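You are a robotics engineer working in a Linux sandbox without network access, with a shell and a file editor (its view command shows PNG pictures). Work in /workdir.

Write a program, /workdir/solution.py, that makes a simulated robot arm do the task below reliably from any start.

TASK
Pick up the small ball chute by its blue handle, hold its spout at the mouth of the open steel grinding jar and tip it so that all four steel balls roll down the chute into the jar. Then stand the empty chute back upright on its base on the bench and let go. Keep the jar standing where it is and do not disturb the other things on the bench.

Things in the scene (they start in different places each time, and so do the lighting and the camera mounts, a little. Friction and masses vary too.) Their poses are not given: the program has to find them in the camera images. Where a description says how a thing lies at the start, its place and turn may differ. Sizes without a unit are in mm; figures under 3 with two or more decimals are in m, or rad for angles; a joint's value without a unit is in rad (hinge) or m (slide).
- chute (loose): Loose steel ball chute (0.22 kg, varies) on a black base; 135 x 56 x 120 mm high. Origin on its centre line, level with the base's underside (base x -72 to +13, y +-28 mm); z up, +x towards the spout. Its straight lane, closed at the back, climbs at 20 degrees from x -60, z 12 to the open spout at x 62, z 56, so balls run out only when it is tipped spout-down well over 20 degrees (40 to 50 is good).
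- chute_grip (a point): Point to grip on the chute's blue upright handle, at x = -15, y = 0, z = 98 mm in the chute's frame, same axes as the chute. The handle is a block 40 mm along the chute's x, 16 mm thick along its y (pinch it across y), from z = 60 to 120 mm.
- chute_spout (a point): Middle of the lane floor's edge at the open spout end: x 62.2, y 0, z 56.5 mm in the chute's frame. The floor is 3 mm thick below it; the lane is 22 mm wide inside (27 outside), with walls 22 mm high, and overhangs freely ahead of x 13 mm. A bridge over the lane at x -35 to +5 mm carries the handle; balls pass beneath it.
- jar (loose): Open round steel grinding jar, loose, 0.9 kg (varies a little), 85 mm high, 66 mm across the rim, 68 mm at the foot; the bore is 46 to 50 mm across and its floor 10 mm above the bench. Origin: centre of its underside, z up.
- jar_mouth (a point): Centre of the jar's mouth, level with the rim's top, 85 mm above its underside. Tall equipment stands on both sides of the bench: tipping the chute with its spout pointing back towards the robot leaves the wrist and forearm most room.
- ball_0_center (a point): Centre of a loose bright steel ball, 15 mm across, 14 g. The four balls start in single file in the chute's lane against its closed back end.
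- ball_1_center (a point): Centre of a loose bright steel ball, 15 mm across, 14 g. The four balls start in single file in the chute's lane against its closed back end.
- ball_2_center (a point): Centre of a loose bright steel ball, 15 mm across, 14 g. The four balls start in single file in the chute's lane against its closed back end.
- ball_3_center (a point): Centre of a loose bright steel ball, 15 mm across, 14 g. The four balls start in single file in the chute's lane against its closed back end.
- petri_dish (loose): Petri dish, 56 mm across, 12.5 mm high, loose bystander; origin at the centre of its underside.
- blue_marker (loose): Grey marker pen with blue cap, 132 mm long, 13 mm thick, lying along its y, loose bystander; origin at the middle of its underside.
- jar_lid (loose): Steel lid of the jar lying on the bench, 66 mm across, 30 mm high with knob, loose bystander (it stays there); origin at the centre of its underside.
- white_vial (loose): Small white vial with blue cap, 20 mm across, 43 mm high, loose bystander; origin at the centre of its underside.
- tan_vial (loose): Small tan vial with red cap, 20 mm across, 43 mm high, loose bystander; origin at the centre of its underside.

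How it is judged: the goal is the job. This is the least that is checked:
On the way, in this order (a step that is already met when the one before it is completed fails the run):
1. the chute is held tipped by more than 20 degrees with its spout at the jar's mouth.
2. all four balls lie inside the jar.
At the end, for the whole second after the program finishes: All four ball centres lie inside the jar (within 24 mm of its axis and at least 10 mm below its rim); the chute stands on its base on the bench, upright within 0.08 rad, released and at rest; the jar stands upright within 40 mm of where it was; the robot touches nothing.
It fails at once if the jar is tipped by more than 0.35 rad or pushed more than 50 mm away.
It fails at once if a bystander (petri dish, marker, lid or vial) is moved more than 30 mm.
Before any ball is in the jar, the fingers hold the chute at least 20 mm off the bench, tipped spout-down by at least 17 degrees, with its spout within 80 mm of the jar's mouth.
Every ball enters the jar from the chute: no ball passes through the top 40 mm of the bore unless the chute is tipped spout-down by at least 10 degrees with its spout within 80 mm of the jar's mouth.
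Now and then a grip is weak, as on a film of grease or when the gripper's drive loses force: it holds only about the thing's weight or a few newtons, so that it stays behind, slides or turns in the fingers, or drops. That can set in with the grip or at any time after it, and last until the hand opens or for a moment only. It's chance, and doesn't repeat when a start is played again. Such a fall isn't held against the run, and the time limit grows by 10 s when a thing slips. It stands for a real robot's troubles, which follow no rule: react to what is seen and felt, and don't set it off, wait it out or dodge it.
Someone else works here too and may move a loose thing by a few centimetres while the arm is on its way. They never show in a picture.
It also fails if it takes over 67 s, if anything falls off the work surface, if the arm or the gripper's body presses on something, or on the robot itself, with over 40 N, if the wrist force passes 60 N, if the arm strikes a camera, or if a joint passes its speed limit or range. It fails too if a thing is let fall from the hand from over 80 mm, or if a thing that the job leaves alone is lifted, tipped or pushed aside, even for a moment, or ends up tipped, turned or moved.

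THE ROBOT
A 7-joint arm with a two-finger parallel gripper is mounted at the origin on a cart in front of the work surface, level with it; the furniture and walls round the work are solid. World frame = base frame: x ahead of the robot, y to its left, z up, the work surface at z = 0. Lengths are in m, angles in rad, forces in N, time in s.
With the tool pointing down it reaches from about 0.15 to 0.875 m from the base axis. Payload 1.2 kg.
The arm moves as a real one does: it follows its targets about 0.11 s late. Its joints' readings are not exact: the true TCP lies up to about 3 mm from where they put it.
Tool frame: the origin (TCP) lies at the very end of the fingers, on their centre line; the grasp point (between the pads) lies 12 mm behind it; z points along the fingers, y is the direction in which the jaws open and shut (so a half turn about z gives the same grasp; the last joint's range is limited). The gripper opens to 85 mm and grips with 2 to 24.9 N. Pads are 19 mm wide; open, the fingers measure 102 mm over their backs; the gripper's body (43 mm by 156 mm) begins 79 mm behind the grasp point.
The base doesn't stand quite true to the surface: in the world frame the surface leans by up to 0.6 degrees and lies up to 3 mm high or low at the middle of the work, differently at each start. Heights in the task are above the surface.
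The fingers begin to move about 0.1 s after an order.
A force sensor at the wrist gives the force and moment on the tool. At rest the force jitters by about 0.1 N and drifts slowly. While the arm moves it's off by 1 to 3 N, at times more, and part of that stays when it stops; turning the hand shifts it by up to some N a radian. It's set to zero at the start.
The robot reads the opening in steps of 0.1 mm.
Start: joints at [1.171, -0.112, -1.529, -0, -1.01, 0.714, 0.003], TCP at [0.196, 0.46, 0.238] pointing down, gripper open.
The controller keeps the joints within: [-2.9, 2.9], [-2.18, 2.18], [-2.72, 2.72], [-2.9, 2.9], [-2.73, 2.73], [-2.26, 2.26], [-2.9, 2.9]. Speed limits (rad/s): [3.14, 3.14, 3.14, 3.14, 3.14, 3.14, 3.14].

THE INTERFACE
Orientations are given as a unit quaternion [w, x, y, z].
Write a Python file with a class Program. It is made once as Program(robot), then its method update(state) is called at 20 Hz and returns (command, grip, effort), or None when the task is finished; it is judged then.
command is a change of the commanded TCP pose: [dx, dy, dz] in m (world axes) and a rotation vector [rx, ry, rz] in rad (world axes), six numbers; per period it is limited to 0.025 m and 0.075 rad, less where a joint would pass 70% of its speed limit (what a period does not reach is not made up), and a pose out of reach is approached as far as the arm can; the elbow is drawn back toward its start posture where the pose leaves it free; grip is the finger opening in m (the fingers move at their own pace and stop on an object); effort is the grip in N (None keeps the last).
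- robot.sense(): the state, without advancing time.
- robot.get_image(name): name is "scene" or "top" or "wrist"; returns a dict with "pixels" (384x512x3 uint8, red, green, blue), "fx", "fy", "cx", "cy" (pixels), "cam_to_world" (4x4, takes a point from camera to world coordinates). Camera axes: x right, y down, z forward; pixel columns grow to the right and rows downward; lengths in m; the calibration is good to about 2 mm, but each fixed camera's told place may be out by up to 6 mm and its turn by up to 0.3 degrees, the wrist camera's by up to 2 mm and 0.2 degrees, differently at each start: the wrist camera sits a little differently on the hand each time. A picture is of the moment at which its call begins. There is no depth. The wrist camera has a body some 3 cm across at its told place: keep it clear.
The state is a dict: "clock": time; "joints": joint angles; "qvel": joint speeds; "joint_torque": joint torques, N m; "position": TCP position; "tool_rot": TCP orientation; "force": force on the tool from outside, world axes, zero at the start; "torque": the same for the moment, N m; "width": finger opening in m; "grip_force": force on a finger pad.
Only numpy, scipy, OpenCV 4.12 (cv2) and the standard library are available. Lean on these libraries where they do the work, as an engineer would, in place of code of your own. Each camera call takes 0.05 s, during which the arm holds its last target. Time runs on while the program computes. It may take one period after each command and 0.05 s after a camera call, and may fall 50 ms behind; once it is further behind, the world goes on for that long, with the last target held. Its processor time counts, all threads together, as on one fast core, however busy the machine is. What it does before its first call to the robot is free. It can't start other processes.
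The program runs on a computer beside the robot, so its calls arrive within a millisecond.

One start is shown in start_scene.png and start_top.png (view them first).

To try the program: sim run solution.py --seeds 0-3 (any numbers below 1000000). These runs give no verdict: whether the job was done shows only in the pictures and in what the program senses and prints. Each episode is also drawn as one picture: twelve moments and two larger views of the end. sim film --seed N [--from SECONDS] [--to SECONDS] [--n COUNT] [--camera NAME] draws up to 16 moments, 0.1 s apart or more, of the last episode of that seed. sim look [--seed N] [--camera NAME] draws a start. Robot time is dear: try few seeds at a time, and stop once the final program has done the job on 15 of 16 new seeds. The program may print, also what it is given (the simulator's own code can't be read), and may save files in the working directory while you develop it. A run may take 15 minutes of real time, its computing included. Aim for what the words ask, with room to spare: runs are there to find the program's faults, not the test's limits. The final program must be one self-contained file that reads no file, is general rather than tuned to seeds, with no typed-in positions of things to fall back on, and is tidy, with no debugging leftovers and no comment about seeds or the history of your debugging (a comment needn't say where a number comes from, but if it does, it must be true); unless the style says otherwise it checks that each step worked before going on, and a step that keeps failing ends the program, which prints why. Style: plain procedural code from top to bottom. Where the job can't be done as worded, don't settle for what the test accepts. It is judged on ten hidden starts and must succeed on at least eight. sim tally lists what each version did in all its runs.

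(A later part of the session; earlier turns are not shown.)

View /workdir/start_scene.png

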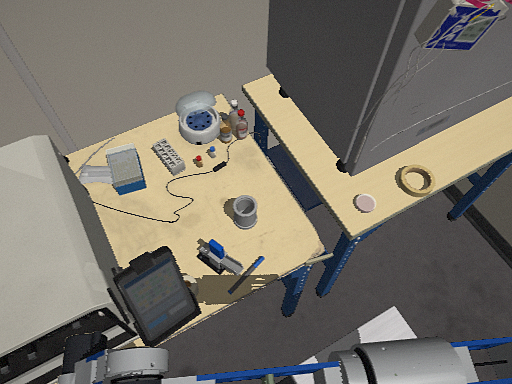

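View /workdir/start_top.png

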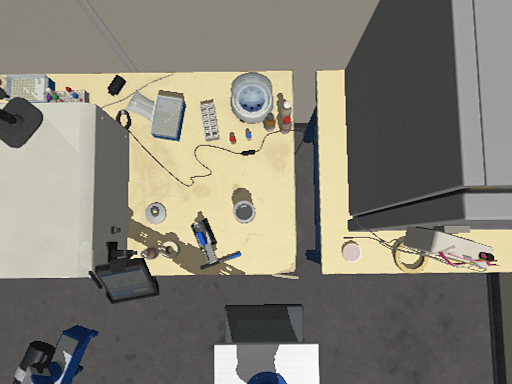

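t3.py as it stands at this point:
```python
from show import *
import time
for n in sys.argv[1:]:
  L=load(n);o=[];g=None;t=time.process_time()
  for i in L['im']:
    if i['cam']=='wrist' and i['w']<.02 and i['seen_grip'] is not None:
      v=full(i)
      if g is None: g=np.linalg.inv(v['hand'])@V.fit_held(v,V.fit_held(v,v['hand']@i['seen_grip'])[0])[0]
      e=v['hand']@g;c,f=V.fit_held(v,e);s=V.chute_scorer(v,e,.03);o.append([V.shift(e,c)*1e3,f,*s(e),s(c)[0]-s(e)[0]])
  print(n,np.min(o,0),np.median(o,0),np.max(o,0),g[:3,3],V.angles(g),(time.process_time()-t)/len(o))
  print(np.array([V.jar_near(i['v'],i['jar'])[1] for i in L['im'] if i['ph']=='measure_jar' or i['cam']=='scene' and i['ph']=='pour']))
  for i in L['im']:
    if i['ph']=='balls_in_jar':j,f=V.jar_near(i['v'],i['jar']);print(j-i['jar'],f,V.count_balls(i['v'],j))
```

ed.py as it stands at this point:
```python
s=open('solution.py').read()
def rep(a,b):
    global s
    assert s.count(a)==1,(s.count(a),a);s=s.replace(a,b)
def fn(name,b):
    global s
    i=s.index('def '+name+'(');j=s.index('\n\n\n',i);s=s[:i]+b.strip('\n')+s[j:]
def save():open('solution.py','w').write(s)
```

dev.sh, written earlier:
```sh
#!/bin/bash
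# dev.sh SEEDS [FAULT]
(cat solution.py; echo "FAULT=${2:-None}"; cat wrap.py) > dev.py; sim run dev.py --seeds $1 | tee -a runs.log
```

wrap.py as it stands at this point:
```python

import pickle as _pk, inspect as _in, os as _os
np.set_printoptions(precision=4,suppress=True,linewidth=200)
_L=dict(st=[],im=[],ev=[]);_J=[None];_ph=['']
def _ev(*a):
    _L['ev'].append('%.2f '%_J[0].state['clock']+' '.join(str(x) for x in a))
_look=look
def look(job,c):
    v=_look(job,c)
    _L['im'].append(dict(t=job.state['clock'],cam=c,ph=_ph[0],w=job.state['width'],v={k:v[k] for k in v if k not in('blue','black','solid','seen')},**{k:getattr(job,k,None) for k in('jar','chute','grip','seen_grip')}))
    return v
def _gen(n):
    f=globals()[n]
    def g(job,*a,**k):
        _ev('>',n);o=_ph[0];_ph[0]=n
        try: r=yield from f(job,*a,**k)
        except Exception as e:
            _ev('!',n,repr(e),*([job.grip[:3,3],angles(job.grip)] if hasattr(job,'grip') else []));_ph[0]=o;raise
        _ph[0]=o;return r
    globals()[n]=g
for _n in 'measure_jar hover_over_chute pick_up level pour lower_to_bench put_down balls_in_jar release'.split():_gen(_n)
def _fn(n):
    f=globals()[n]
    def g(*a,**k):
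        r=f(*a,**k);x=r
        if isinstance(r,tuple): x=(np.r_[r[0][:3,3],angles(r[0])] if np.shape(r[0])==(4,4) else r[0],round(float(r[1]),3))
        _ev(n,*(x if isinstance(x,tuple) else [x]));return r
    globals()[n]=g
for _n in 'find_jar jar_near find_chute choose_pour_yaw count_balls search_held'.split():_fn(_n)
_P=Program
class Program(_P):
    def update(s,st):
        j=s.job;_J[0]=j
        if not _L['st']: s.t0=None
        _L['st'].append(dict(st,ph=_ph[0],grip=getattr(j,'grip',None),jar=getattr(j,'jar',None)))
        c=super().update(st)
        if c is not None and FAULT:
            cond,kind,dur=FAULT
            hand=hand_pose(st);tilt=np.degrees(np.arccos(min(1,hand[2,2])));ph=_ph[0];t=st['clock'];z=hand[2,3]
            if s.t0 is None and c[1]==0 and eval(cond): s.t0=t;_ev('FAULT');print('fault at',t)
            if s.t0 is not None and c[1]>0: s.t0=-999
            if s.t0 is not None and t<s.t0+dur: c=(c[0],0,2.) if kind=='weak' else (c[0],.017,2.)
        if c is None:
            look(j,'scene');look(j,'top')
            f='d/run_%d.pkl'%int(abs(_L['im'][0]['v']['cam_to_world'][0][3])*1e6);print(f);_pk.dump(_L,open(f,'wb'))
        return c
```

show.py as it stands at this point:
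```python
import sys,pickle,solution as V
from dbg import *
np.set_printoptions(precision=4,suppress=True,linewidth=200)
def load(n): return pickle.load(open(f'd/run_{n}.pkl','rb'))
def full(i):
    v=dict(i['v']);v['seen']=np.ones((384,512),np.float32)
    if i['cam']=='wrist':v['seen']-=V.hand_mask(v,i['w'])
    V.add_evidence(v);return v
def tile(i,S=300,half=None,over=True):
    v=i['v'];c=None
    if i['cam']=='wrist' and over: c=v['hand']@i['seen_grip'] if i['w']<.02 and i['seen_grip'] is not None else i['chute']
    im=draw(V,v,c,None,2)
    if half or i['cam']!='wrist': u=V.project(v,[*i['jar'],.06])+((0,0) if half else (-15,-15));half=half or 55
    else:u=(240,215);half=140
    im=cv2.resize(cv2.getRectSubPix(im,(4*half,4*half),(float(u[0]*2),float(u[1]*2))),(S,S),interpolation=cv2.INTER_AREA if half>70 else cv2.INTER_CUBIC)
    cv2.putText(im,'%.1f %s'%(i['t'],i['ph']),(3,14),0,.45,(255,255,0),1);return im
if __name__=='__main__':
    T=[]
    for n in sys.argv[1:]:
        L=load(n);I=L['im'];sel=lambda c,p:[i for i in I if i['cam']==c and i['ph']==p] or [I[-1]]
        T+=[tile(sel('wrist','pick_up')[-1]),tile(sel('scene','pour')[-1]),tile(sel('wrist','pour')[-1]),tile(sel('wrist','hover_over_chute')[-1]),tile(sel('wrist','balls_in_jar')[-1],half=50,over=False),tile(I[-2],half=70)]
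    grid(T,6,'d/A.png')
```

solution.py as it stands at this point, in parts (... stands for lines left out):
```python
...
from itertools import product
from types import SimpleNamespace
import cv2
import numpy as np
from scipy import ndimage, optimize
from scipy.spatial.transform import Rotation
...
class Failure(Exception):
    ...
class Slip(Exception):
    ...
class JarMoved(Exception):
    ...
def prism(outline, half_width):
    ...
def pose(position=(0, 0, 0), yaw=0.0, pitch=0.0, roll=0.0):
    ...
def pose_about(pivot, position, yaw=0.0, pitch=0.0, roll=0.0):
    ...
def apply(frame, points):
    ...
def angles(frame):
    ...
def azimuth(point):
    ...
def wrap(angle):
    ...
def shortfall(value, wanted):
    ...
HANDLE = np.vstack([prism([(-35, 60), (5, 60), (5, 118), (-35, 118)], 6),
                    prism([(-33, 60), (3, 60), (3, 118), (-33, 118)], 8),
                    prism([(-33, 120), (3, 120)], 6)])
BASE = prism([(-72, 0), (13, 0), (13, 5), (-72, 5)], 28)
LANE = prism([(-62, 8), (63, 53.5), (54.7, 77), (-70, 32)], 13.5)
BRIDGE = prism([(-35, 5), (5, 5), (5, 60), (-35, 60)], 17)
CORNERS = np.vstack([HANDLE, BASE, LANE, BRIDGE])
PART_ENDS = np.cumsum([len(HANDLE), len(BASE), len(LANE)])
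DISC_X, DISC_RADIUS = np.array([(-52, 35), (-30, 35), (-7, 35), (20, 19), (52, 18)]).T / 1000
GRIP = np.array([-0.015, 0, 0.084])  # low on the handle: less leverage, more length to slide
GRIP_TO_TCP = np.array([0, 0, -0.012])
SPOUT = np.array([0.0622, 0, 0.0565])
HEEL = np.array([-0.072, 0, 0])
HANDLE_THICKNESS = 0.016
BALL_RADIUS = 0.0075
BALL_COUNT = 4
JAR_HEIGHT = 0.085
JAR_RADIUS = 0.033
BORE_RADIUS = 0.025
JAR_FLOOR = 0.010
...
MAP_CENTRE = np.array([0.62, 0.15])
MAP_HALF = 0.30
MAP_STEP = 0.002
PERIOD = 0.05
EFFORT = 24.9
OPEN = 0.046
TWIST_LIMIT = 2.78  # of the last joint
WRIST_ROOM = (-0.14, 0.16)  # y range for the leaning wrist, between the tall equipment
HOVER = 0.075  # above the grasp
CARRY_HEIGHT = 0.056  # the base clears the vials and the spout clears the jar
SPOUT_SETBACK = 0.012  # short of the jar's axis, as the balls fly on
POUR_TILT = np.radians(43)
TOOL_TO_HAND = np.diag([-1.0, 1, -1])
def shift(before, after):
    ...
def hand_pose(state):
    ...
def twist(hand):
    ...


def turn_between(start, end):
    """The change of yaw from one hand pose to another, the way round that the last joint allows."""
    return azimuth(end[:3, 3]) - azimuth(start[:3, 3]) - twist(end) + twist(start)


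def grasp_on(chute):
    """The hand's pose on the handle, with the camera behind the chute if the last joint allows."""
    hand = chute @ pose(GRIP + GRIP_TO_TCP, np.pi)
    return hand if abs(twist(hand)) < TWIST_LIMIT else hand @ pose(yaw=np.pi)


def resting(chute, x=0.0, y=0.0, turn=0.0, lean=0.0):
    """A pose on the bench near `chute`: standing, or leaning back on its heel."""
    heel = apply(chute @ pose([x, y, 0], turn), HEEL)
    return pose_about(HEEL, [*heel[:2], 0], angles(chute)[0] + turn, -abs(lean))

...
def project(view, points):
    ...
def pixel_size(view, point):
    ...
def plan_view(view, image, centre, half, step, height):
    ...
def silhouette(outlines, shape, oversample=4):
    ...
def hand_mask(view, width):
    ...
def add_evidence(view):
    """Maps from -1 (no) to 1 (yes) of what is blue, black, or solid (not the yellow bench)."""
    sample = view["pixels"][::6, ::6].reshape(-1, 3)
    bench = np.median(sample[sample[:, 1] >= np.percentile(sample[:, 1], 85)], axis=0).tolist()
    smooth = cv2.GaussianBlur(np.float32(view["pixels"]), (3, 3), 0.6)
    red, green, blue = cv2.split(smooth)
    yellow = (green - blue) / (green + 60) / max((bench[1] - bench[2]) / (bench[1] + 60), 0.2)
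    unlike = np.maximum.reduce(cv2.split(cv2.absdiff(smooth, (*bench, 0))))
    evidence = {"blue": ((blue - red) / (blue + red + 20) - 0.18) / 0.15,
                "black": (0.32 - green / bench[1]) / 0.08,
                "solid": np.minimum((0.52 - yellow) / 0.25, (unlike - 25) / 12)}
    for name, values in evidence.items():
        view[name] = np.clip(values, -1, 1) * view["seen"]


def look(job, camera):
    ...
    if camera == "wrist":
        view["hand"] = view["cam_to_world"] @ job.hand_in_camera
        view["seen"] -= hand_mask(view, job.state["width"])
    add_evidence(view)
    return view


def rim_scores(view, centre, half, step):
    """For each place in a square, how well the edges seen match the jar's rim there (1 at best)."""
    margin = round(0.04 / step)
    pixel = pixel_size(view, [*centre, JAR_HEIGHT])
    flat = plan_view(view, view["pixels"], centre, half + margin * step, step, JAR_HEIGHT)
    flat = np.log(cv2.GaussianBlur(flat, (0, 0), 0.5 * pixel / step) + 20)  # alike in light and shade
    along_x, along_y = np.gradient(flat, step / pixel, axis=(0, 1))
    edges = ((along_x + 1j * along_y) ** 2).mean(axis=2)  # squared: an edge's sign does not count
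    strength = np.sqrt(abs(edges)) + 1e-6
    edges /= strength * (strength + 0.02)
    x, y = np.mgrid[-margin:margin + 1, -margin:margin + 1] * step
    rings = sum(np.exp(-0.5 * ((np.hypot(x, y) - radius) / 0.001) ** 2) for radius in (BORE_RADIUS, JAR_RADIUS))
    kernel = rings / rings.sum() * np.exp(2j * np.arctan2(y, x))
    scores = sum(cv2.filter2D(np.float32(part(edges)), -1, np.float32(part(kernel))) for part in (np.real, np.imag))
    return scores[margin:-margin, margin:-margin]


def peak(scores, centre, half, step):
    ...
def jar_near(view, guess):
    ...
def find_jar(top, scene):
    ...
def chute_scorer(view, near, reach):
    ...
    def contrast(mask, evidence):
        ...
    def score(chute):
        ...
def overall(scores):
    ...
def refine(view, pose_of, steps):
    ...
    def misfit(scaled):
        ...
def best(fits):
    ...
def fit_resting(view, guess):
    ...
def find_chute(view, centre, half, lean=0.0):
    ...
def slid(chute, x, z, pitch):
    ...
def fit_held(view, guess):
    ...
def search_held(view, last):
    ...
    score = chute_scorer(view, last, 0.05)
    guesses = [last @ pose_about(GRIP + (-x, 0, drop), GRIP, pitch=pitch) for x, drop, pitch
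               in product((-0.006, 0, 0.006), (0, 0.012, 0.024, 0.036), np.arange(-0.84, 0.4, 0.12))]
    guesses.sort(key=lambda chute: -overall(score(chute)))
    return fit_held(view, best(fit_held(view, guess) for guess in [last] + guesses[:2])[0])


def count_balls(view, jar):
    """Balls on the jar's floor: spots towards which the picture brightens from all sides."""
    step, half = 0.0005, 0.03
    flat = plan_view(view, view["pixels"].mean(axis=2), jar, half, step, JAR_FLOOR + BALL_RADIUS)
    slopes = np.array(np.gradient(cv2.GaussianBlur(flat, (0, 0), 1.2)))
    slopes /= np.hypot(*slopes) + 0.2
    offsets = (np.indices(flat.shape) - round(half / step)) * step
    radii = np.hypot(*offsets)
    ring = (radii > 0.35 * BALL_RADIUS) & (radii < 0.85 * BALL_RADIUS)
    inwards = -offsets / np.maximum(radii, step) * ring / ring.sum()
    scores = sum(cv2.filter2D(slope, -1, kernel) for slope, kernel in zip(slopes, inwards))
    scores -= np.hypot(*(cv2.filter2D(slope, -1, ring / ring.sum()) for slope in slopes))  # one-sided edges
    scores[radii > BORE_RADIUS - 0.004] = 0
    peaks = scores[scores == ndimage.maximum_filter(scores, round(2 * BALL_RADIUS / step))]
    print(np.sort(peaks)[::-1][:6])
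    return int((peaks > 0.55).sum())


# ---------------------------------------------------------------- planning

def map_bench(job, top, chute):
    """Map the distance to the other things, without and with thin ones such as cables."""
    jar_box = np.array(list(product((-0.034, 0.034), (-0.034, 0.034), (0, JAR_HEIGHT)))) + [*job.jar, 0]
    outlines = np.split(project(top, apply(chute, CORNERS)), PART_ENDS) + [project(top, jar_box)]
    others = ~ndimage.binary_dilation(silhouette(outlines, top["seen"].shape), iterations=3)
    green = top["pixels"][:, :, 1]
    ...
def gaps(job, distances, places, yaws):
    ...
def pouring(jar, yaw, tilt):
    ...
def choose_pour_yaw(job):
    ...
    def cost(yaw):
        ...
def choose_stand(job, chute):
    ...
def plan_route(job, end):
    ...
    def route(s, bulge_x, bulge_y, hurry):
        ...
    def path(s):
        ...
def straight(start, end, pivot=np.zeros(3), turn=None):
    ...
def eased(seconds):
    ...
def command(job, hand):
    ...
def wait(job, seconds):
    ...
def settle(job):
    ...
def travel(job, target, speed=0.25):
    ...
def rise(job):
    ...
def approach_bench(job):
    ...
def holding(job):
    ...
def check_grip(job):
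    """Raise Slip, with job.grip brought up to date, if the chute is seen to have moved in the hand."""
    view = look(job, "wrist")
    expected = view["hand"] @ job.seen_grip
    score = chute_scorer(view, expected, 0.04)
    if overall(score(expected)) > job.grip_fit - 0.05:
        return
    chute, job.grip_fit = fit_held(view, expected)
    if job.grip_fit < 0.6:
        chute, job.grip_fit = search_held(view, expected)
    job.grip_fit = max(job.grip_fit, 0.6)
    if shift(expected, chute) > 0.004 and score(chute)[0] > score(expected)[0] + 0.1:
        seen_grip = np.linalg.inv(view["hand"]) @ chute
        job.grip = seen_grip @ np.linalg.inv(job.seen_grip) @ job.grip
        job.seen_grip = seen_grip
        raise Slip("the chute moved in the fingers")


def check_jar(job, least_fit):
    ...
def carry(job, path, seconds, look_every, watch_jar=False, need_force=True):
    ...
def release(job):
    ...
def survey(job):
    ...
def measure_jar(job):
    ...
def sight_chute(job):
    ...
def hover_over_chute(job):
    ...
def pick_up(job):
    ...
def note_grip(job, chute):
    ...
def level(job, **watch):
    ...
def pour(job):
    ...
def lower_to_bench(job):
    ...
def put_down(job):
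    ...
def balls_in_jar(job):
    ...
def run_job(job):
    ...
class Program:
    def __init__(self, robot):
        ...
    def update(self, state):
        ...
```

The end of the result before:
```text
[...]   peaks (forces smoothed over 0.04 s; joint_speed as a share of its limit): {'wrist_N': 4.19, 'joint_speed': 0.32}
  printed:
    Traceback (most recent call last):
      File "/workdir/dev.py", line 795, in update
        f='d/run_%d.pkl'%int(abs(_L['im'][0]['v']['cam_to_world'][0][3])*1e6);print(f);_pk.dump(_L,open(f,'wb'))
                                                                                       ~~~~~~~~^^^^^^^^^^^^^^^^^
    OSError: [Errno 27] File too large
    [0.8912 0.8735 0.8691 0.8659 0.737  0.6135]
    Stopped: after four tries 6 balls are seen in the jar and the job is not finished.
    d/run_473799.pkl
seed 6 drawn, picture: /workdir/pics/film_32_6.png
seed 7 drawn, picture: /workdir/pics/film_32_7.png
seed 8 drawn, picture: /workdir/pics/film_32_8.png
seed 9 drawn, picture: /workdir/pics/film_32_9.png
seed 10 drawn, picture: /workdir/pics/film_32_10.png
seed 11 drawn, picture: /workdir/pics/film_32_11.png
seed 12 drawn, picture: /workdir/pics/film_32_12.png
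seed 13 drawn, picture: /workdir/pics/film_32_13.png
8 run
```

```bash
cd /workdir; rm d/run_473799.pkl; python3 -c "
from show import *
import glob
T=[];B=[]
for f in sorted(glob.glob('d/run_*')):
  L=pickle.load(open(f,'rb'));i=[i for i in L['im'] if i['ph']=='balls_in_jar'][0];T.append(tile(i,half=40,over=False));B.append((i['v'],V.jar_near(i['v'],i['jar'])[0]))
  print(f,[e for e in L['ev'] if '!' in e or 'search' in e or 'yaw' in e or 'find_jar' in e],V.angles(i['grip']),i['jar'])
log,ims=pickle.load(open('d/probe3.pkl','rb'))
for k in -1,0:B.append((ims[k][1]['wrist'],np.array([.554,-.021])))
pickle.dump(B,open('d/balls.pkl','wb'))
grid(T,6,'d/A.png')"
```

View /workdir/d/A.png

```text
d/run_437209.pkl ['0.00 find_jar [ 0.594 -0.03 ] 0.731', '10.22 choose_pour_yaw 3.2015926535897936'] [3.1416 0.0002 0.    ] [ 0.603 -0.034]
d/run_437465.pkl ['0.00 find_jar [ 0.638 -0.028] 0.779', '10.01 choose_pour_yaw 3.0415926535897935'] [ 3.1416 -0.0002  0.    ] [ 0.645 -0.026]
d/run_442198.pkl ['0.00 find_jar [ 0.544 -0.012] 0.703', '9.05 choose_pour_yaw 3.1215926535897935'] [-3.1416 -0.0003  0.    ] [ 0.554 -0.014]
d/run_445702.pkl ['0.00 find_jar [0.5   0.034] 0.719', '8.62 choose_pour_yaw 3.2815926535897937'] [-3.1416  0.0007  0.    ] [0.5  0.04]
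d/run_449031.pkl ['0.00 find_jar [0.546 0.002] 0.703', '11.01 choose_pour_yaw 3.2815926535897937', '14.21 search_held [ 0.6462  0.0552  0.0483 -2.172   0.0453 -0.0006] 0.584'] [-3.1416  0.0011  0.    ] [0.547 0.003]
d/run_449104.pkl ['0.00 find_jar [0.45  0.044] 0.698', '9.44 choose_pour_yaw 3.0015926535897934'] [ 3.1416 -0.      0.    ] [0.444 0.045]
d/run_452847.pkl ['0.00 find_jar [0.472 0.048] 0.684', '10.17 choose_pour_yaw 3.2815926535897937'] [-3.1416  0.0013  0.    ] [0.471 0.057]
d/run_459819.pkl ['0.00 find_jar [ 0.548 -0.014] 0.662', '8.96 choose_pour_yaw 3.0815926535897935'] [-3.1416 -0.0037  0.    ] [ 0.551 -0.009]
d/run_460152.pkl ['0.00 find_jar [0.53  0.004] 0.736', '8.55 choose_pour_yaw 3.2815926535897937'] [-3.1416 -0.0004  0.    ] [0.529 0.007]
d/run_464200.pkl ['0.00 find_jar [0.476 0.006] 0.739', '8.12 choose_pour_yaw 3.2815926535897937'] [-3.1416  0.0008  0.    ] [0.473 0.008]
d/run_475659.pkl ['0.00 find_jar [ 0.528 -0.008] 0.68', '9.54 choose_pour_yaw 3.2015926535897936'] [-3.1416  0.0006  0.    ] [ 0.54  -0.004]
```

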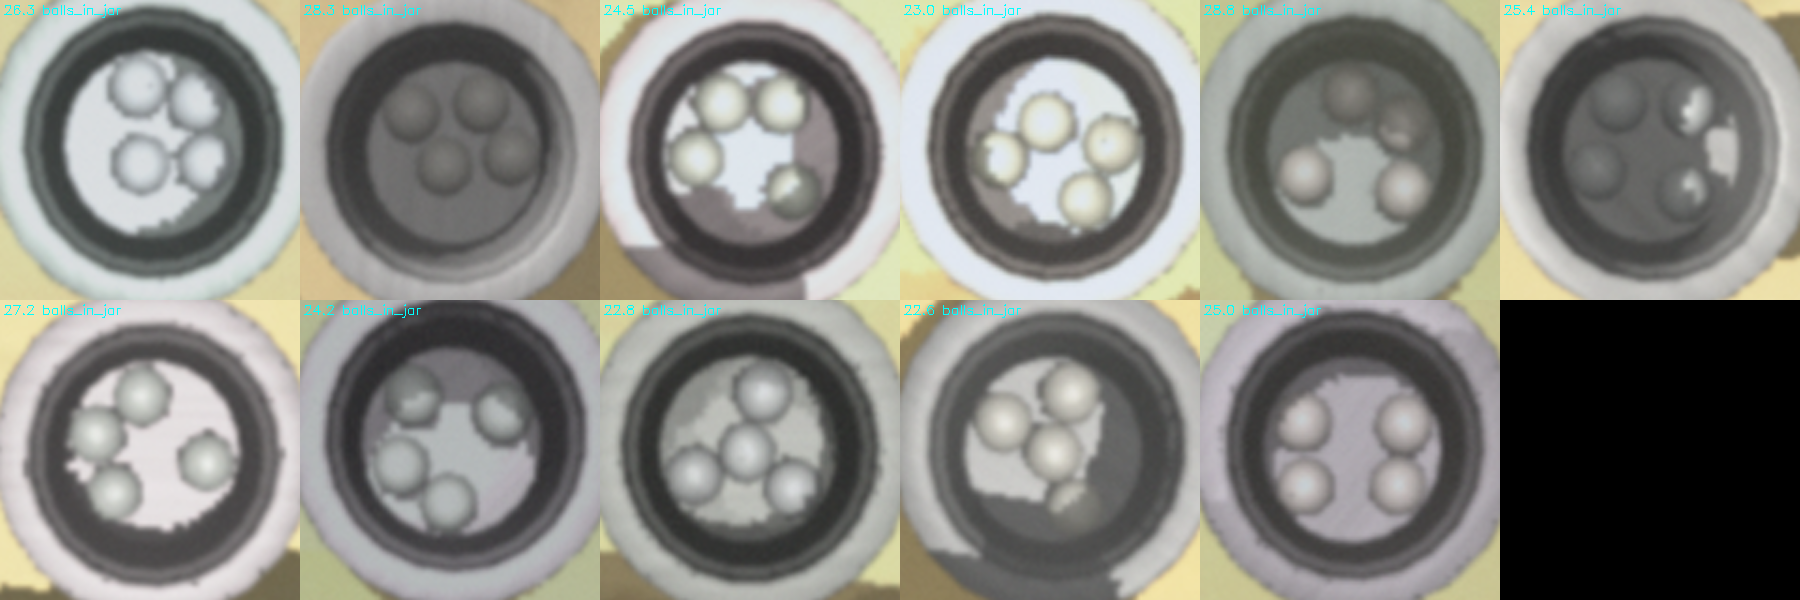

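```bash
cd /workdir; export OMP_NUM_THREADS=1; cat > t4.py <<'E'
from show import *
from scipy import signal,ndimage
np.set_printoptions(precision=2)
B=pickle.load(open('d/balls.pkl','rb'))
for lo,hi,K,eps,bl in[(.25,.85,3,.1,1),(.25,.85,4,.1,1),(.2,.7,3,.1,1),(.3,.9,5,.1,1),(.25,.8,4,.05,.7)]:
  o=[]
  for view,jar in B:
    step, half = 0.0005, 0.03
    flat = V.plan_view(view, view["pixels"].mean(axis=2), jar, half, step, .0175)
    gx,gy=np.gradient(cv2.GaussianBlur(flat,(0,0),bl));g=gx+1j*gy;w=abs(g)/(abs(g)+eps);a=np.angle(g)
    x,y=(np.indices(flat.shape)-60)*step;r=np.hypot(x,y);ring=(r>lo*.0075)&(r<hi*.0075);b=np.arctan2(-y,-x)
    s=np.mean([signal.correlate(w*np.exp(1j*k*a),ring/ring.sum()*np.exp(1j*k*b),'same').real for k in range(1,K+1)],0)
    s[r>.019]=0;p=[]
    for k in range(5):
        c=np.unravel_index(s.argmax(),s.shape);p.append(s[c]);s[np.hypot(x-x[c],y-y[c])<.0135]=0
    o.append(p)
  o=np.array(o);print(lo,hi,K,eps,'\n',o[:,3],'\n',o[:,4],o[-1,0])
E
python3 t4.py;  python3 t3.py 449031 437209 437465 445702 459819 464200 | grep -v '^\[0.[0-9 ]* 0.[0-9 ]* 0.[0-9 ]* 0.[0-9 ]* 0.[0-9 ]* 0.[0-9 ]*\]$'; python3 -c "
from show import *
I=[i for i in load(449031)['im'] if i['cam']=='wrist']
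grid([tile(I[k]) for k in np.linspace(1,len(I)-3,12).astype(int)],6,'d/A.png')"
```

View /workdir/d/A.png

```text
0.25 0.85 3 0.1 
 [0.85 0.81 0.63 0.78 0.67 0.7  0.85 0.75 0.91 0.57 0.9  0.59 0.25] 
 [0.36 0.34 0.34 0.24 0.39 0.25 0.33 0.32 0.59 0.41 0.31 0.36 0.22] 0.33815185356861305
0.25 0.85 4 0.1 
 [0.79 0.77 0.57 0.72 0.62 0.6  0.83 0.68 0.87 0.53 0.86 0.49 0.19] 
 [0.29 0.27 0.29 0.13 0.31 0.15 0.23 0.26 0.48 0.34 0.22 0.28 0.19] 0.2756955847593561
0.2 0.7 3 0.1 
 [0.83 0.9  0.72 0.76 0.6  0.66 0.96 0.75 0.92 0.47 0.91 0.65 0.27] 
 [0.32 0.35 0.29 0.2  0.33 0.3  0.34 0.33 0.47 0.4  0.3  0.35 0.24] 0.3522015541214079
0.3 0.9 5 0.1 
 [0.73 0.68 0.51 0.62 0.55 0.53 0.7  0.61 0.78 0.52 0.77 0.44 0.18] 
 [0.25 0.23 0.24 0.13 0.26 0.1  0.21 0.21 0.42 0.29 0.19 0.26 0.16] 0.23252859286075522
0.25 0.8 4 0.05 
 [0.78 0.83 0.63 0.73 0.61 0.59 0.94 0.69 0.88 0.52 0.87 0.52 0.21] 
 [0.28 0.26 0.31 0.12 0.27 0.17 0.23 0.26 0.41 0.35 0.23 0.27 0.21] 0.26985040780121483
449031 [0.     0.5826 0.5806 0.2902 0.5355 0.    ] [1.7603 0.6304 0.7023 0.3727 0.5838 0.0257] [4.3255 0.7054 0.8218 0.6776 0.711  0.0406] [-0.0155  0.0005 -0.0805] [-3.1416  0.0634  0.    ] 0.06292664613636363
[0.6135 0.6949 0.7913 0.7964 0.7918 0.7541 0.7874 0.7716 0.7114 0.6544 0.63  ]
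[-0.001 -0.001] 0.6550473 4
437209 [ 0.2511  0.7586  0.8098  0.6803  0.6313 -0.0048] [1.0737 0.8104 0.8269 0.755  0.7908 0.0227] [2.1957 0.8229 0.8453 0.8044 0.8266 0.0318] [-0.0161  0.0014 -0.0751] [3.1416 0.0159 0.    ] 0.06655624469354839
[0.6453 0.7468 0.37   0.4069 0.4227 0.7878 0.82   0.6274 0.6411]
[0.001 0.   ] 0.686749 4
437465 [ 0.      0.6982  0.7801  0.7137  0.4815 -0.0126] [0.0376 0.7635 0.7969 0.7542 0.7194 0.0002] [1.1733 0.8046 0.8236 0.7939 0.8184 0.0172] [-0.0157  0.0001 -0.0787] [ 3.1416 -0.0003  0.    ] 0.06057568958333334
[0.6553 0.7856 0.7884 0.7909 0.3275 0.3273 0.7014 0.6664 0.6795]
[-0.001  0.   ] 0.59570694 4
445702 [0.     0.7695 0.7429 0.7009 0.6706 0.    ] [1.0167 0.7919 0.8012 0.7643 0.7514 0.0319] [1.8263 0.8188 0.8304 0.7943 0.8414 0.0461] [-0.014   0.0021 -0.0777] [-3.1416  0.0287  0.    ] 0.0642591223962264
[0.6448 0.6288 0.4949 0.7172 0.7067 0.6945 0.6654]
[ 0.    -0.001] 0.65913594 4
459819 [ 0.      0.8416  0.8905  0.717   0.7949 -0.0086] [0.3843 0.8544 0.9175 0.7406 0.811  0.0027] [1.3013 0.8782 0.9325 0.7687 0.8929 0.0275] [-0.0159  0.001  -0.0746] [-3.1416  0.0418  0.    ] 0.0628367449137931
[0.6485 0.6651 0.3062 0.3563 0.7784 0.7366 0.7031 0.6879]
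[ 0.002 -0.001] 0.6657406 4
464200 [ 0.      0.7932  0.6712  0.6499  0.6608 -0.0031] [1.9677 0.8177 0.7241 0.6974 0.7164 0.1207] [3.276  0.8323 0.8486 0.8381 0.7951 0.1782] [-0.0148  0.0027 -0.0782] [-3.1416  0.0458  0.    ] 0.07073880625316456
[ 0.    -0.001] 0.6509711 5
```

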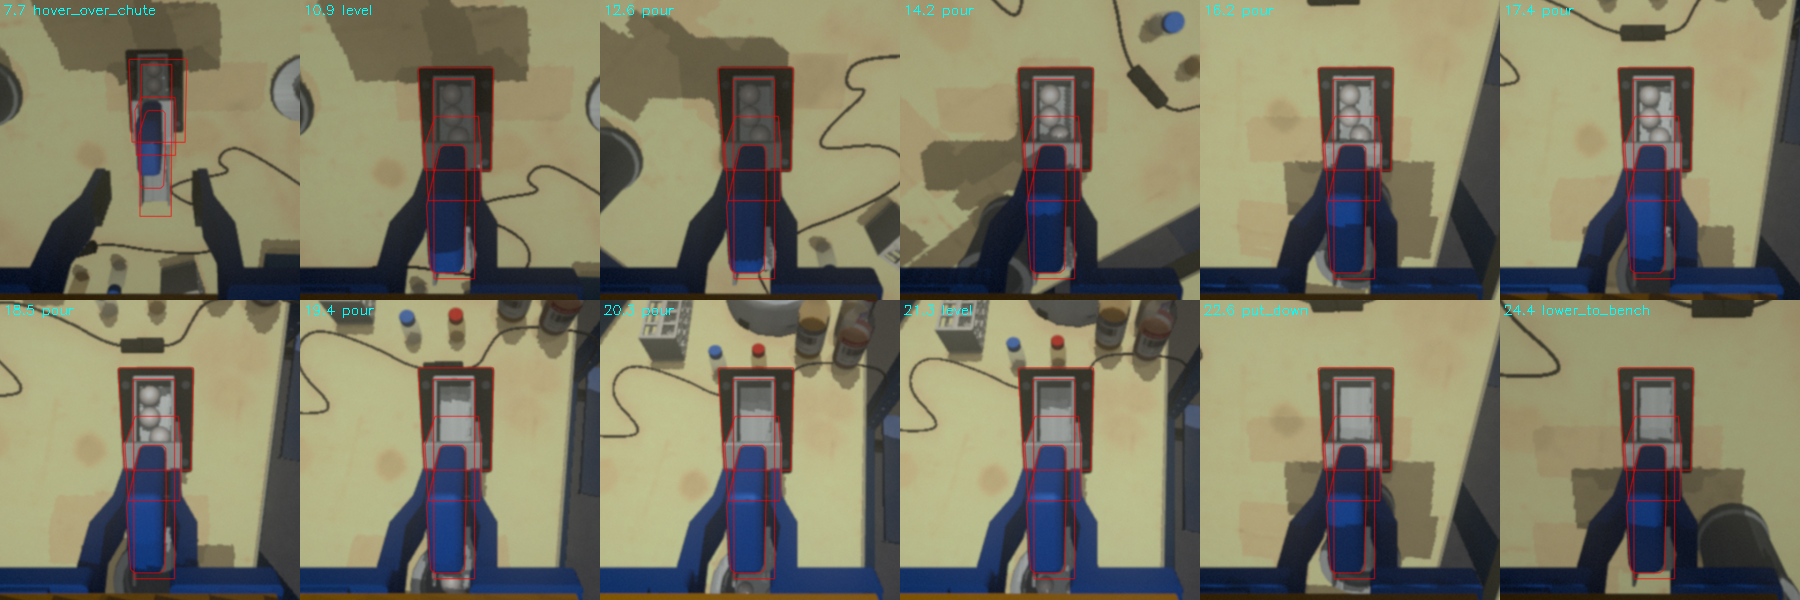

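```bash
cd /workdir; python3 - <<'E'
from ed import *
fn('count_balls','''
def count_balls(view, jar):
    """Balls on the jar's floor: spots towards which the picture brightens from all sides."""
    step, half = 0.0005, 0.03
    flat = plan_view(view, view["pixels"].mean(axis=2), jar, half, step, JAR_FLOOR + BALL_RADIUS)
    along_x, along_y = np.gradient(cv2.GaussianBlur(flat, (0, 0), 0.7))
    slopes = along_x + 1j * along_y
    x, y = np.indices(flat.shape) * step - half
    places = x + 1j * y
    ring = (abs(places) > 0.25 * BALL_RADIUS) & (abs(places) < 0.8 * BALL_RADIUS)
    # The higher harmonics favour slopes that point right at the centre.
    scores = np.mean([correlate(abs(slopes) / (abs(slopes) + 0.05) * np.exp(1j * harmonic * np.angle(slopes)),
                                ring / ring.sum() * np.exp(1j * harmonic * np.angle(-places)))
                      for harmonic in (1, 2, 3, 4)], axis=0)
    scores[abs(places) > BORE_RADIUS - 0.8 * BALL_RADIUS] = 0
    count = 0
    while count < BALL_COUNT and scores.max() > 0.43:
        scores[abs(places - places.flat[scores.argmax()]) < 1.8 * BALL_RADIUS] = 0
        count += 1
    return count
''')
rep('''    scores = sum(cv2.filter2D(np.float32(part(edges)), -1, np.float32(part(kernel))) for part in (np.real, np.imag))
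    return scores[margin''','''    return correlate(edges, kernel)[margin''')
rep('def rim_scores(','''def correlate(field, kernel):
    """Slide one field of vectors, held as complex numbers, over another and sum their dot products."""
    return sum(cv2.filter2D(np.float32(part(field)), -1, np.float32(part(kernel))) for part in (np.real, np.imag))


def rim_scores(''')
rep('(0.32 - green','(0.35 - green')
rep('''    chute, job.grip_fit = fit_held(view, expected)
    if job.grip_fit < 0.6:
        chute, job.grip_fit = search_held(view, expected)
    job.grip_fit = max(job.grip_fit, 0.6)
''','''    chute, fit = fit_held(view, expected)
    if fit < 0.8 * job.grip_fit:
        chute, fit = search_held(view, expected)
    job.grip_fit = max(fit, 0.55)
''')
save()
w=open('wrap.py').read()
w=w.replace("    return v\n","    e=_L['im'][-1]['v'];e['pixels']=cv2.imencode('.jpg',e['pixels'],[cv2.IMWRITE_JPEG_QUALITY,98,cv2.IMWRITE_JPEG_SAMPLING_FACTOR,cv2.IMWRITE_JPEG_SAMPLING_FACTOR_444])[1]\n    return v\n")
w=w.replace("        c=super().update(st)","        if FAULT and FAULT[1]!='drive' and s.t0 is not None and s.t0>0: st=dict(st,grip_force=24.8)\n        c=super().update(st)").replace("if kind=='weak' else","if kind!='drop' else")
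w+='''
if REV:
    def grasp_on(chute):
        hand = chute @ pose(GRIP + GRIP_TO_TCP)
        return hand if abs(twist(hand)) < TWIST_LIMIT else hand @ pose(yaw=np.pi)
'''
open('wrap.py','w').write(w)
t=open('show.py').read().replace("def load(n): return pickle.load(open(f'd/run_{n}.pkl','rb'))","""def load(n):
    L=pickle.load(open(f'd/run_{n}.pkl','rb'))
    for i in L['im']:
        if i['v']['pixels'].ndim<3:i['v']['pixels']=cv2.imdecode(i['v']['pixels'],1)
    return L""")
open('show.py','w').write(t)
E
sed -i 's/echo "FAULT=${2:-None}"/echo "FAULT=${2:-None};REV=${3:-0}"/' dev.sh
cat > ev.py <<'E'
from show import *
for n in sys.argv[1:]:
    E=load(n)['ev'];k=min([i for i,e in enumerate(E) if 'FAULT' in e or '!' in e]+[len(E)-1]);print('==',n);print('\n'.join(e for e in E[k:] if 'jar_near' not in e))
E
./dev.sh 3 None 1;  ./dev.sh 4 "('tilt>12','weak',99)"; ./dev.sh 6 "('tilt>38','weak',99)"; ./dev.sh 7 "('tilt>12','drop',.4)"; ./dev.sh 8 "('tilt>38','drop',.4)"; python3 ev.py 475659 459819 460152 445702
```

```text
seed 3: ran (28.99 s, 0.69 s of it while the program computed)
  peaks (forces smoothed over 0.04 s; joint_speed as a share of its limit): {'wrist_N': 3.21, 'joint_speed': 0.45}
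  printed:
    Done: four balls are in the jar and the chute stands on the bench.
    d/run_452847.pkl
seed 3 drawn, picture: /workdir/pics/film_33_3.png
1 run
seed 4: ran (45.32 s, 2.67 s of it while the program computed)
  peaks (forces smoothed over 0.04 s; joint_speed as a share of its limit): {'wrist_N': 3.52, 'joint_speed': 0.39}
  printed:
    fault at 14.0917
    Slip: the chute moved in the fingers; setting it down to grip it afresh.
    The grasp did not take; trying again.
    Done: four balls are in the jar and the chute stands on the bench.
    d/run_475659.pkl
seed 4 drawn, picture: /workdir/pics/film_34_4.png
1 run
seed 6: ran (27.73 s, 1.08 s of it while the program computed)
  peaks (forces smoothed over 0.04 s; joint_speed as a share of its limit): {'wrist_N': 3.89, 'joint_speed': 0.41}
  printed:
    fault at 15.425
    Slip: the chute moved in the fingers; setting it down to grip it afresh.
    Done: four balls are in the jar and the chute stands on the bench.
    d/run_459819.pkl
seed 6 drawn, picture: /workdir/pics/film_35_6.png
1 run
seed 7: ran (38.7 s, 5.6 s of it while the program computed)
  peaks (forces smoothed over 0.04 s; joint_speed as a share of its limit): {'wrist_N': 3.58, 'joint_speed': 0.54}
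  printed:
    fault at 11.375
    Slip: the chute moved in the fingers; setting it down to grip it afresh.
    Done: four balls are in the jar and the chute stands on the bench.
    d/run_460152.pkl
seed 7 drawn, picture: /workdir/pics/film_36_7.png
1 run
seed 8: ran (22.62 s, 2.27 s of it while the program computed)
  peaks (forces smoothed over 0.04 s; joint_speed as a share of its limit): {'wrist_N': 3.29, 'joint_speed': 0.36}
  printed:
    fault at 14.5
    Slip: the chute moved in the fingers; setting it down to grip it afresh.
    Done: four balls are in the jar and the chute stands on the bench.
    d/run_445702.pkl
seed 8 drawn, picture: /workdir/pics/film_37_8.png
1 run
== 475659
14.09 FAULT
14.24 ! pour Slip('the chute moved in the fingers') [-0.0272 -0.     -0.0762] [-3.1416 -0.1426  0.    ]
14.24 > put_down
14.24 > level
14.44 ! level Slip('the chute moved in the fingers') [-0.0423  0.     -0.0739] [-3.1416 -0.3574  0.    ]
14.44 > level
16.69 > lower_to_bench
18.64 > release
19.59 > hover_over_chute
20.29 find_chute [ 0.5994  0.0702  0.     -3.0859  0.      0.    ] 0.724
20.29 find_chute [ 0.5906  0.0692  0.0103 -3.0814 -0.143   0.    ] 0.602
20.29 find_chute [ 0.664   0.0778  0.0435  0.1271 -0.6491  0.    ] 0.482
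20.29 > pick_up
20.29 > hover_over_chute
21.66 find_chute [ 0.5994  0.0703  0.     -3.088   0.      0.    ] 0.722
21.66 find_chute [ 0.5996  0.0703  0.     -3.0887  0.      0.    ] 0.72
21.66 find_chute [ 0.6736  0.0773  0.0436  0.098  -0.6503  0.    ] 0.414
24.42 > release
25.42 > hover_over_chute
26.07 find_chute [ 0.5992  0.0713  0.     -3.0848  0.      0.    ] 0.713
26.07 find_chute [ 0.5991  0.0715  0.     -3.0908  0.      0.    ] 0.714
26.07 find_chute [ 0.6625  0.0783  0.0398  0.1169 -0.5854  0.    ] 0.451
28.85 > pour
28.85 > level
29.88 choose_pour_yaw 3.2015926535897936
36.08 > put_down
36.08 > level
38.93 > lower_to_bench
40.63 > release
41.63 > hover_over_chute
42.28 find_chute [ 0.6141  0.0715  0.     -3.0865  0.      0.    ] 0.717
42.28 > balls_in_jar
43.87 count_balls 4
== 459819
15.43 FAULT
15.47 ! pour Slip('the chute moved in the fingers') [-0.0234 -0.     -0.0704] [-3.1416 -0.0818  0.    ]
15.47 > put_down
15.47 > level
15.68 ! level Slip('the chute moved in the fingers') [-0.0606 -0.     -0.0597] [ 3.1416 -0.5445  0.    ]
15.68 > level
15.93 ! level Slip('the chute moved in the fingers') [-0.0603 -0.     -0.0506] [-3.1416 -0.6008  0.    ]
15.93 > level
20.53 > lower_to_bench
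22.33 > release
23.33 > hover_over_chute
24.28 find_chute [0.6072 0.0565 0.     3.0763 0.     0.    ] 0.804
24.28 find_chute [0.6069 0.0566 0.     3.0748 0.     0.    ] 0.797
24.28 find_chute [ 0.6803  0.056   0.0428  0.0169 -0.6362  0.    ] 0.477
24.28 > balls_in_jar
26.28 count_balls 4
== 460152
11.38 FAULT
11.53 ! pour Slip('the chute moved in the fingers') [-0.0283 -0.     -0.0721] [-3.1416 -0.1478  0.    ]
11.53 > put_down
11.53 > level
11.72 search_held [ 0.5759  0.0144  0.021  -3.0029 -0.4251  0.0004] 0.778
11.72 ! level Slip('the chute moved in the fingers') [-0.0655  0.     -0.0987] [-3.1416 -0.7572  0.    ]
11.72 > release
12.99 > hover_over_chute
13.69 find_chute [0.6403 0.0238 0.     0.1563 0.     0.    ] 0.488
13.69 find_chute [ 0.5767  0.0145  0.0287 -3.0166 -0.4107  0.    ] 0.745
13.69 find_chute [ 0.5765  0.0151  0.029  -3.0215 -0.4143  0.    ] 0.724
16.02 find_chute [0.6235 0.0221 0.     0.147  0.     0.    ] 0.566
16.02 find_chute [ 0.5743  0.0148  0.0277 -3.0201 -0.3944 -0.    ] 0.705
16.02 find_chute [ 0.5568  0.0123  0.0407 -3.0128 -0.601   0.    ] 0.625
16.02 > pick_up
16.02 > hover_over_chute
18.08 find_chute [0.6175 0.0218 0.     0.1675 0.     0.    ] 0.549
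18.08 find_chute [ 0.5742  0.0146  0.0289 -3.0195 -0.4134  0.    ] 0.717
18.08 find_chute [ 0.5576  0.0132  0.0409 -3.0263 -0.6039  0.    ] 0.622
21.76 > pour
21.76 > level
22.71 choose_pour_yaw 3.2415926535897936
29.46 > put_down
29.46 > level
31.91 > lower_to_bench
33.76 > release
34.76 > hover_over_chute
35.41 find_chute [ 0.6445 -0.0242  0.     -3.0381  0.      0.    ] 0.79
35.41 > balls_in_jar
37.25 count_balls 4
== 445702
14.50 FAULT
14.65 search_held [ 0.5827  0.0531  0.0752 -3.0014  0.5272  0.0012] 0.784
14.65 ! pour Slip('the chute moved in the fingers') [-0.031  -0.     -0.0686] [-3.1416 -0.2199  0.    ]
14.65 > put_down
14.65 > level
15.32 search_held [ 0.5274  0.0454  0.068  -3.0027 -0.5888  0.0001] 0.349
15.32 ! level Slip('the chute moved in the fingers') [-0.0704 -0.     -0.0424] [ 3.1416 -1.3426  0.    ]
15.32 > level
15.93 ! level Slip('the chute left the fingers') [-0.0704 -0.     -0.0424] [ 3.1416 -1.3426  0.    ]
15.93 > release
16.78 > hover_over_chute
17.83 find_chute [ 0.6059  0.0558  0.     -2.895   0.      0.    ] 0.722
17.83 find_chute None 0.0
17.83 find_chute None 0.0
19.04 find_chute [ 0.6055  0.0566  0.     -2.9204  0.      0.    ] 0.723
19.04 find_chute [ 0.665   0.0691  0.0168  0.2121 -0.2353 -0.    ] 0.474
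19.04 find_chute [ 0.6675  0.0753  0.0443  0.3109 -0.6627  0.    ] 0.479
19.04 > balls_in_jar
21.17 count_balls 4
```

```bash
cd /workdir; sim film --seed 7 --from 11.3 --to 23.5 --n 8; sim film --seed 8 --from 14.4 --to 17.5 --n 12; python3 -c "
from show import *
for s in load(475659)['st']:
  if 23.6<s['clock']<24.7 or 28<s['clock']<29: print(round(s['clock'],2),round(s['width'],4),round(s['grip_force'],1),s['force'])
for s in load(445702)['st']:
  if 14.4<s['clock']<16.4: print(round(s['clock'],2),round(s['width'],4),round(s['grip_force'],1),s['force'])
for n in 475659,459819,460152,445702:
  S=load(n)['st'];print(S[150]['jar'],[e for e in load(n)['ev'] if 'jar_near' in e][-1])
"; python3 show.py 452847 475659 459819 460152 445702; OMP_NUM_THREADS=1 python3 t3.py 452847
```

View /workdir/d/A.png

```text
picture: /workdir/pics/part_1_7.png
picture: /workdir/pics/part_2_8.png
23.62 0.0461 0.0 [ 0.2103  2.0289 -0.2048]
23.67 0.0461 0.0 [-0.115   1.9544 -0.2194]
23.72 0.0461 0.0 [ 0.1013  1.9795 -0.0291]
23.82 0.0461 0.0 [ 0.036   1.9229 -0.0788]
23.87 0.0461 0.0 [ 0.0833  1.9498 -0.0626]
23.92 0.0432 0.0 [-0.0101  1.9461 -0.0404]
23.97 0.038 0.0 [ 0.0146  2.0835 -0.0065]
24.02 0.0319 0.0 [-0.0601  1.9917 -0.0064]
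24.07 0.0255 0.0 [0.0432 2.0202 0.1043]
24.12 0.0192 0.9 [-0.03    2.1641  0.1049]
24.17 0.0158 24.9 [-0.3184  3.094   1.2051]
24.22 0.0158 24.9 [-0.2905  2.3623  0.7148]
24.27 0.0158 24.9 [-0.0188  1.927   0.0804]
24.32 0.0158 24.9 [0.001  2.0318 0.3397]
24.37 0.016 8.2 [-0.0695  2.4438  0.183 ]
24.42 0.016 4.9 [-0.1014  2.1439  0.2219]
24.47 0.016 4.6 [0.063  2.1883 0.3951]
24.52 0.016 4.5 [0.0004 2.3258 0.3632]
24.57 0.0188 0.0 [0.0016 2.3111 0.0859]
24.62 0.0241 0.0 [-0.0843  2.1979 -0.0326]
24.67 0.0301 0.0 [0.0393 2.2402 0.138 ]
28.05 0.0461 0.0 [-0.0961  1.9056 -0.0774]
28.1 0.0461 0.0 [-0.2043  1.9022  0.0519]
28.15 0.0461 0.0 [-0.2324  2.0447 -0.2174]
28.25 0.0461 0.0 [-0.1257  1.783  -0.2231]
28.3 0.0461 0.0 [-0.167   1.7033 -0.1874]
28.35 0.0432 0.0 [-0.1018  1.742  -0.1124]
28.4 0.038 0.0 [-0.0858  1.6784 -0.0411]
28.45 0.0319 0.0 [-0.0449  1.7754 -0.09  ]
28.5 0.0255 0.0 [ 0.019   1.6516 -0.1194]
28.55 0.0192 0.0 [-0.0881  1.6227 -0.079 ]
28.6 0.0158 24.9 [-0.0409  1.9111 -0.5503]
28.65 0.0158 24.9 [-0.0501  1.4103 -0.0903]
28.7 0.0158 24.9 [ 0.0001  1.725  -0.1845]
28.75 0.0158 24.9 [ 0.0658  1.6378 -0.3018]
28.8 0.0158 24.9 [-0.0491  1.7873 -0.4354]
28.85 0.0158 24.9 [-0.0264  1.5865 -0.4863]
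14.45 0.0158 24.9 [-1.326   2.8022 -4.1194]
14.5 0.0158 24.9 [-0.7604  2.7089 -3.9237]
14.6 0.016 2.0 [-1.0354  2.9998 -4.1681]
14.65 0.016 2.0 [-0.5129  2.6678 -4.0079]
15.22 0.017 0.0 [-1.2406  2.6941 -2.265 ]
15.27 0.017 0.0 [-0.4693  3.1705 -1.5875]
15.32 0.017 0.0 [-1.5955  2.8591 -2.7664]
15.93 0.0005 0.0 [-0.9621  2.7136 -2.0782]
15.98 0.0005 0.0 [-1.0307  2.5932 -2.3384]
16.03 0.0005 0.0 [-1.115   2.4861 -2.294 ]
16.08 0.0033 0.0 [-0.976   2.2936 -2.3886]
16.13 0.0084 0.0 [-1.2081  2.3569 -2.3471]
16.18 0.0146 0.0 [-1.1727  2.5076 -2.2635]
16.23 0.0209 0.0 [-1.2803  2.2088 -2.0959]
16.28 0.0274 0.0 [-1.3451  2.366  -2.1486]
16.33 0.0339 0.0 [-1.1577  2.43   -2.0061]
16.38 0.0404 0.0 [-1.3222  2.5155 -2.0571]
[ 0.54  -0.004] 43.87 jar_near [ 0.54  -0.005] 0.67
[ 0.551 -0.009] 26.28 jar_near [ 0.553 -0.01 ] 0.673
[0.529 0.007] 37.25 jar_near [0.529 0.007] 0.691
[0.5  0.04] 21.17 jar_near [0.499 0.039] 0.668
452847 [0.     0.5995 0.6437 0.4151 0.4768 0.    ] [1.139  0.7582 0.8454 0.6075 0.6903 0.011 ] [2.5139 0.7897 0.8873 0.6647 0.7815 0.0293] [ 0.0121  0.0013 -0.0779] [-0.     -0.0237 -0.    ] 0.07030385452459016
[0.4213 0.4105 0.5331 0.5889 0.5865 0.6371 0.5678 0.4812 0.4787]
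[-0.002 -0.001] 0.647655 4
```

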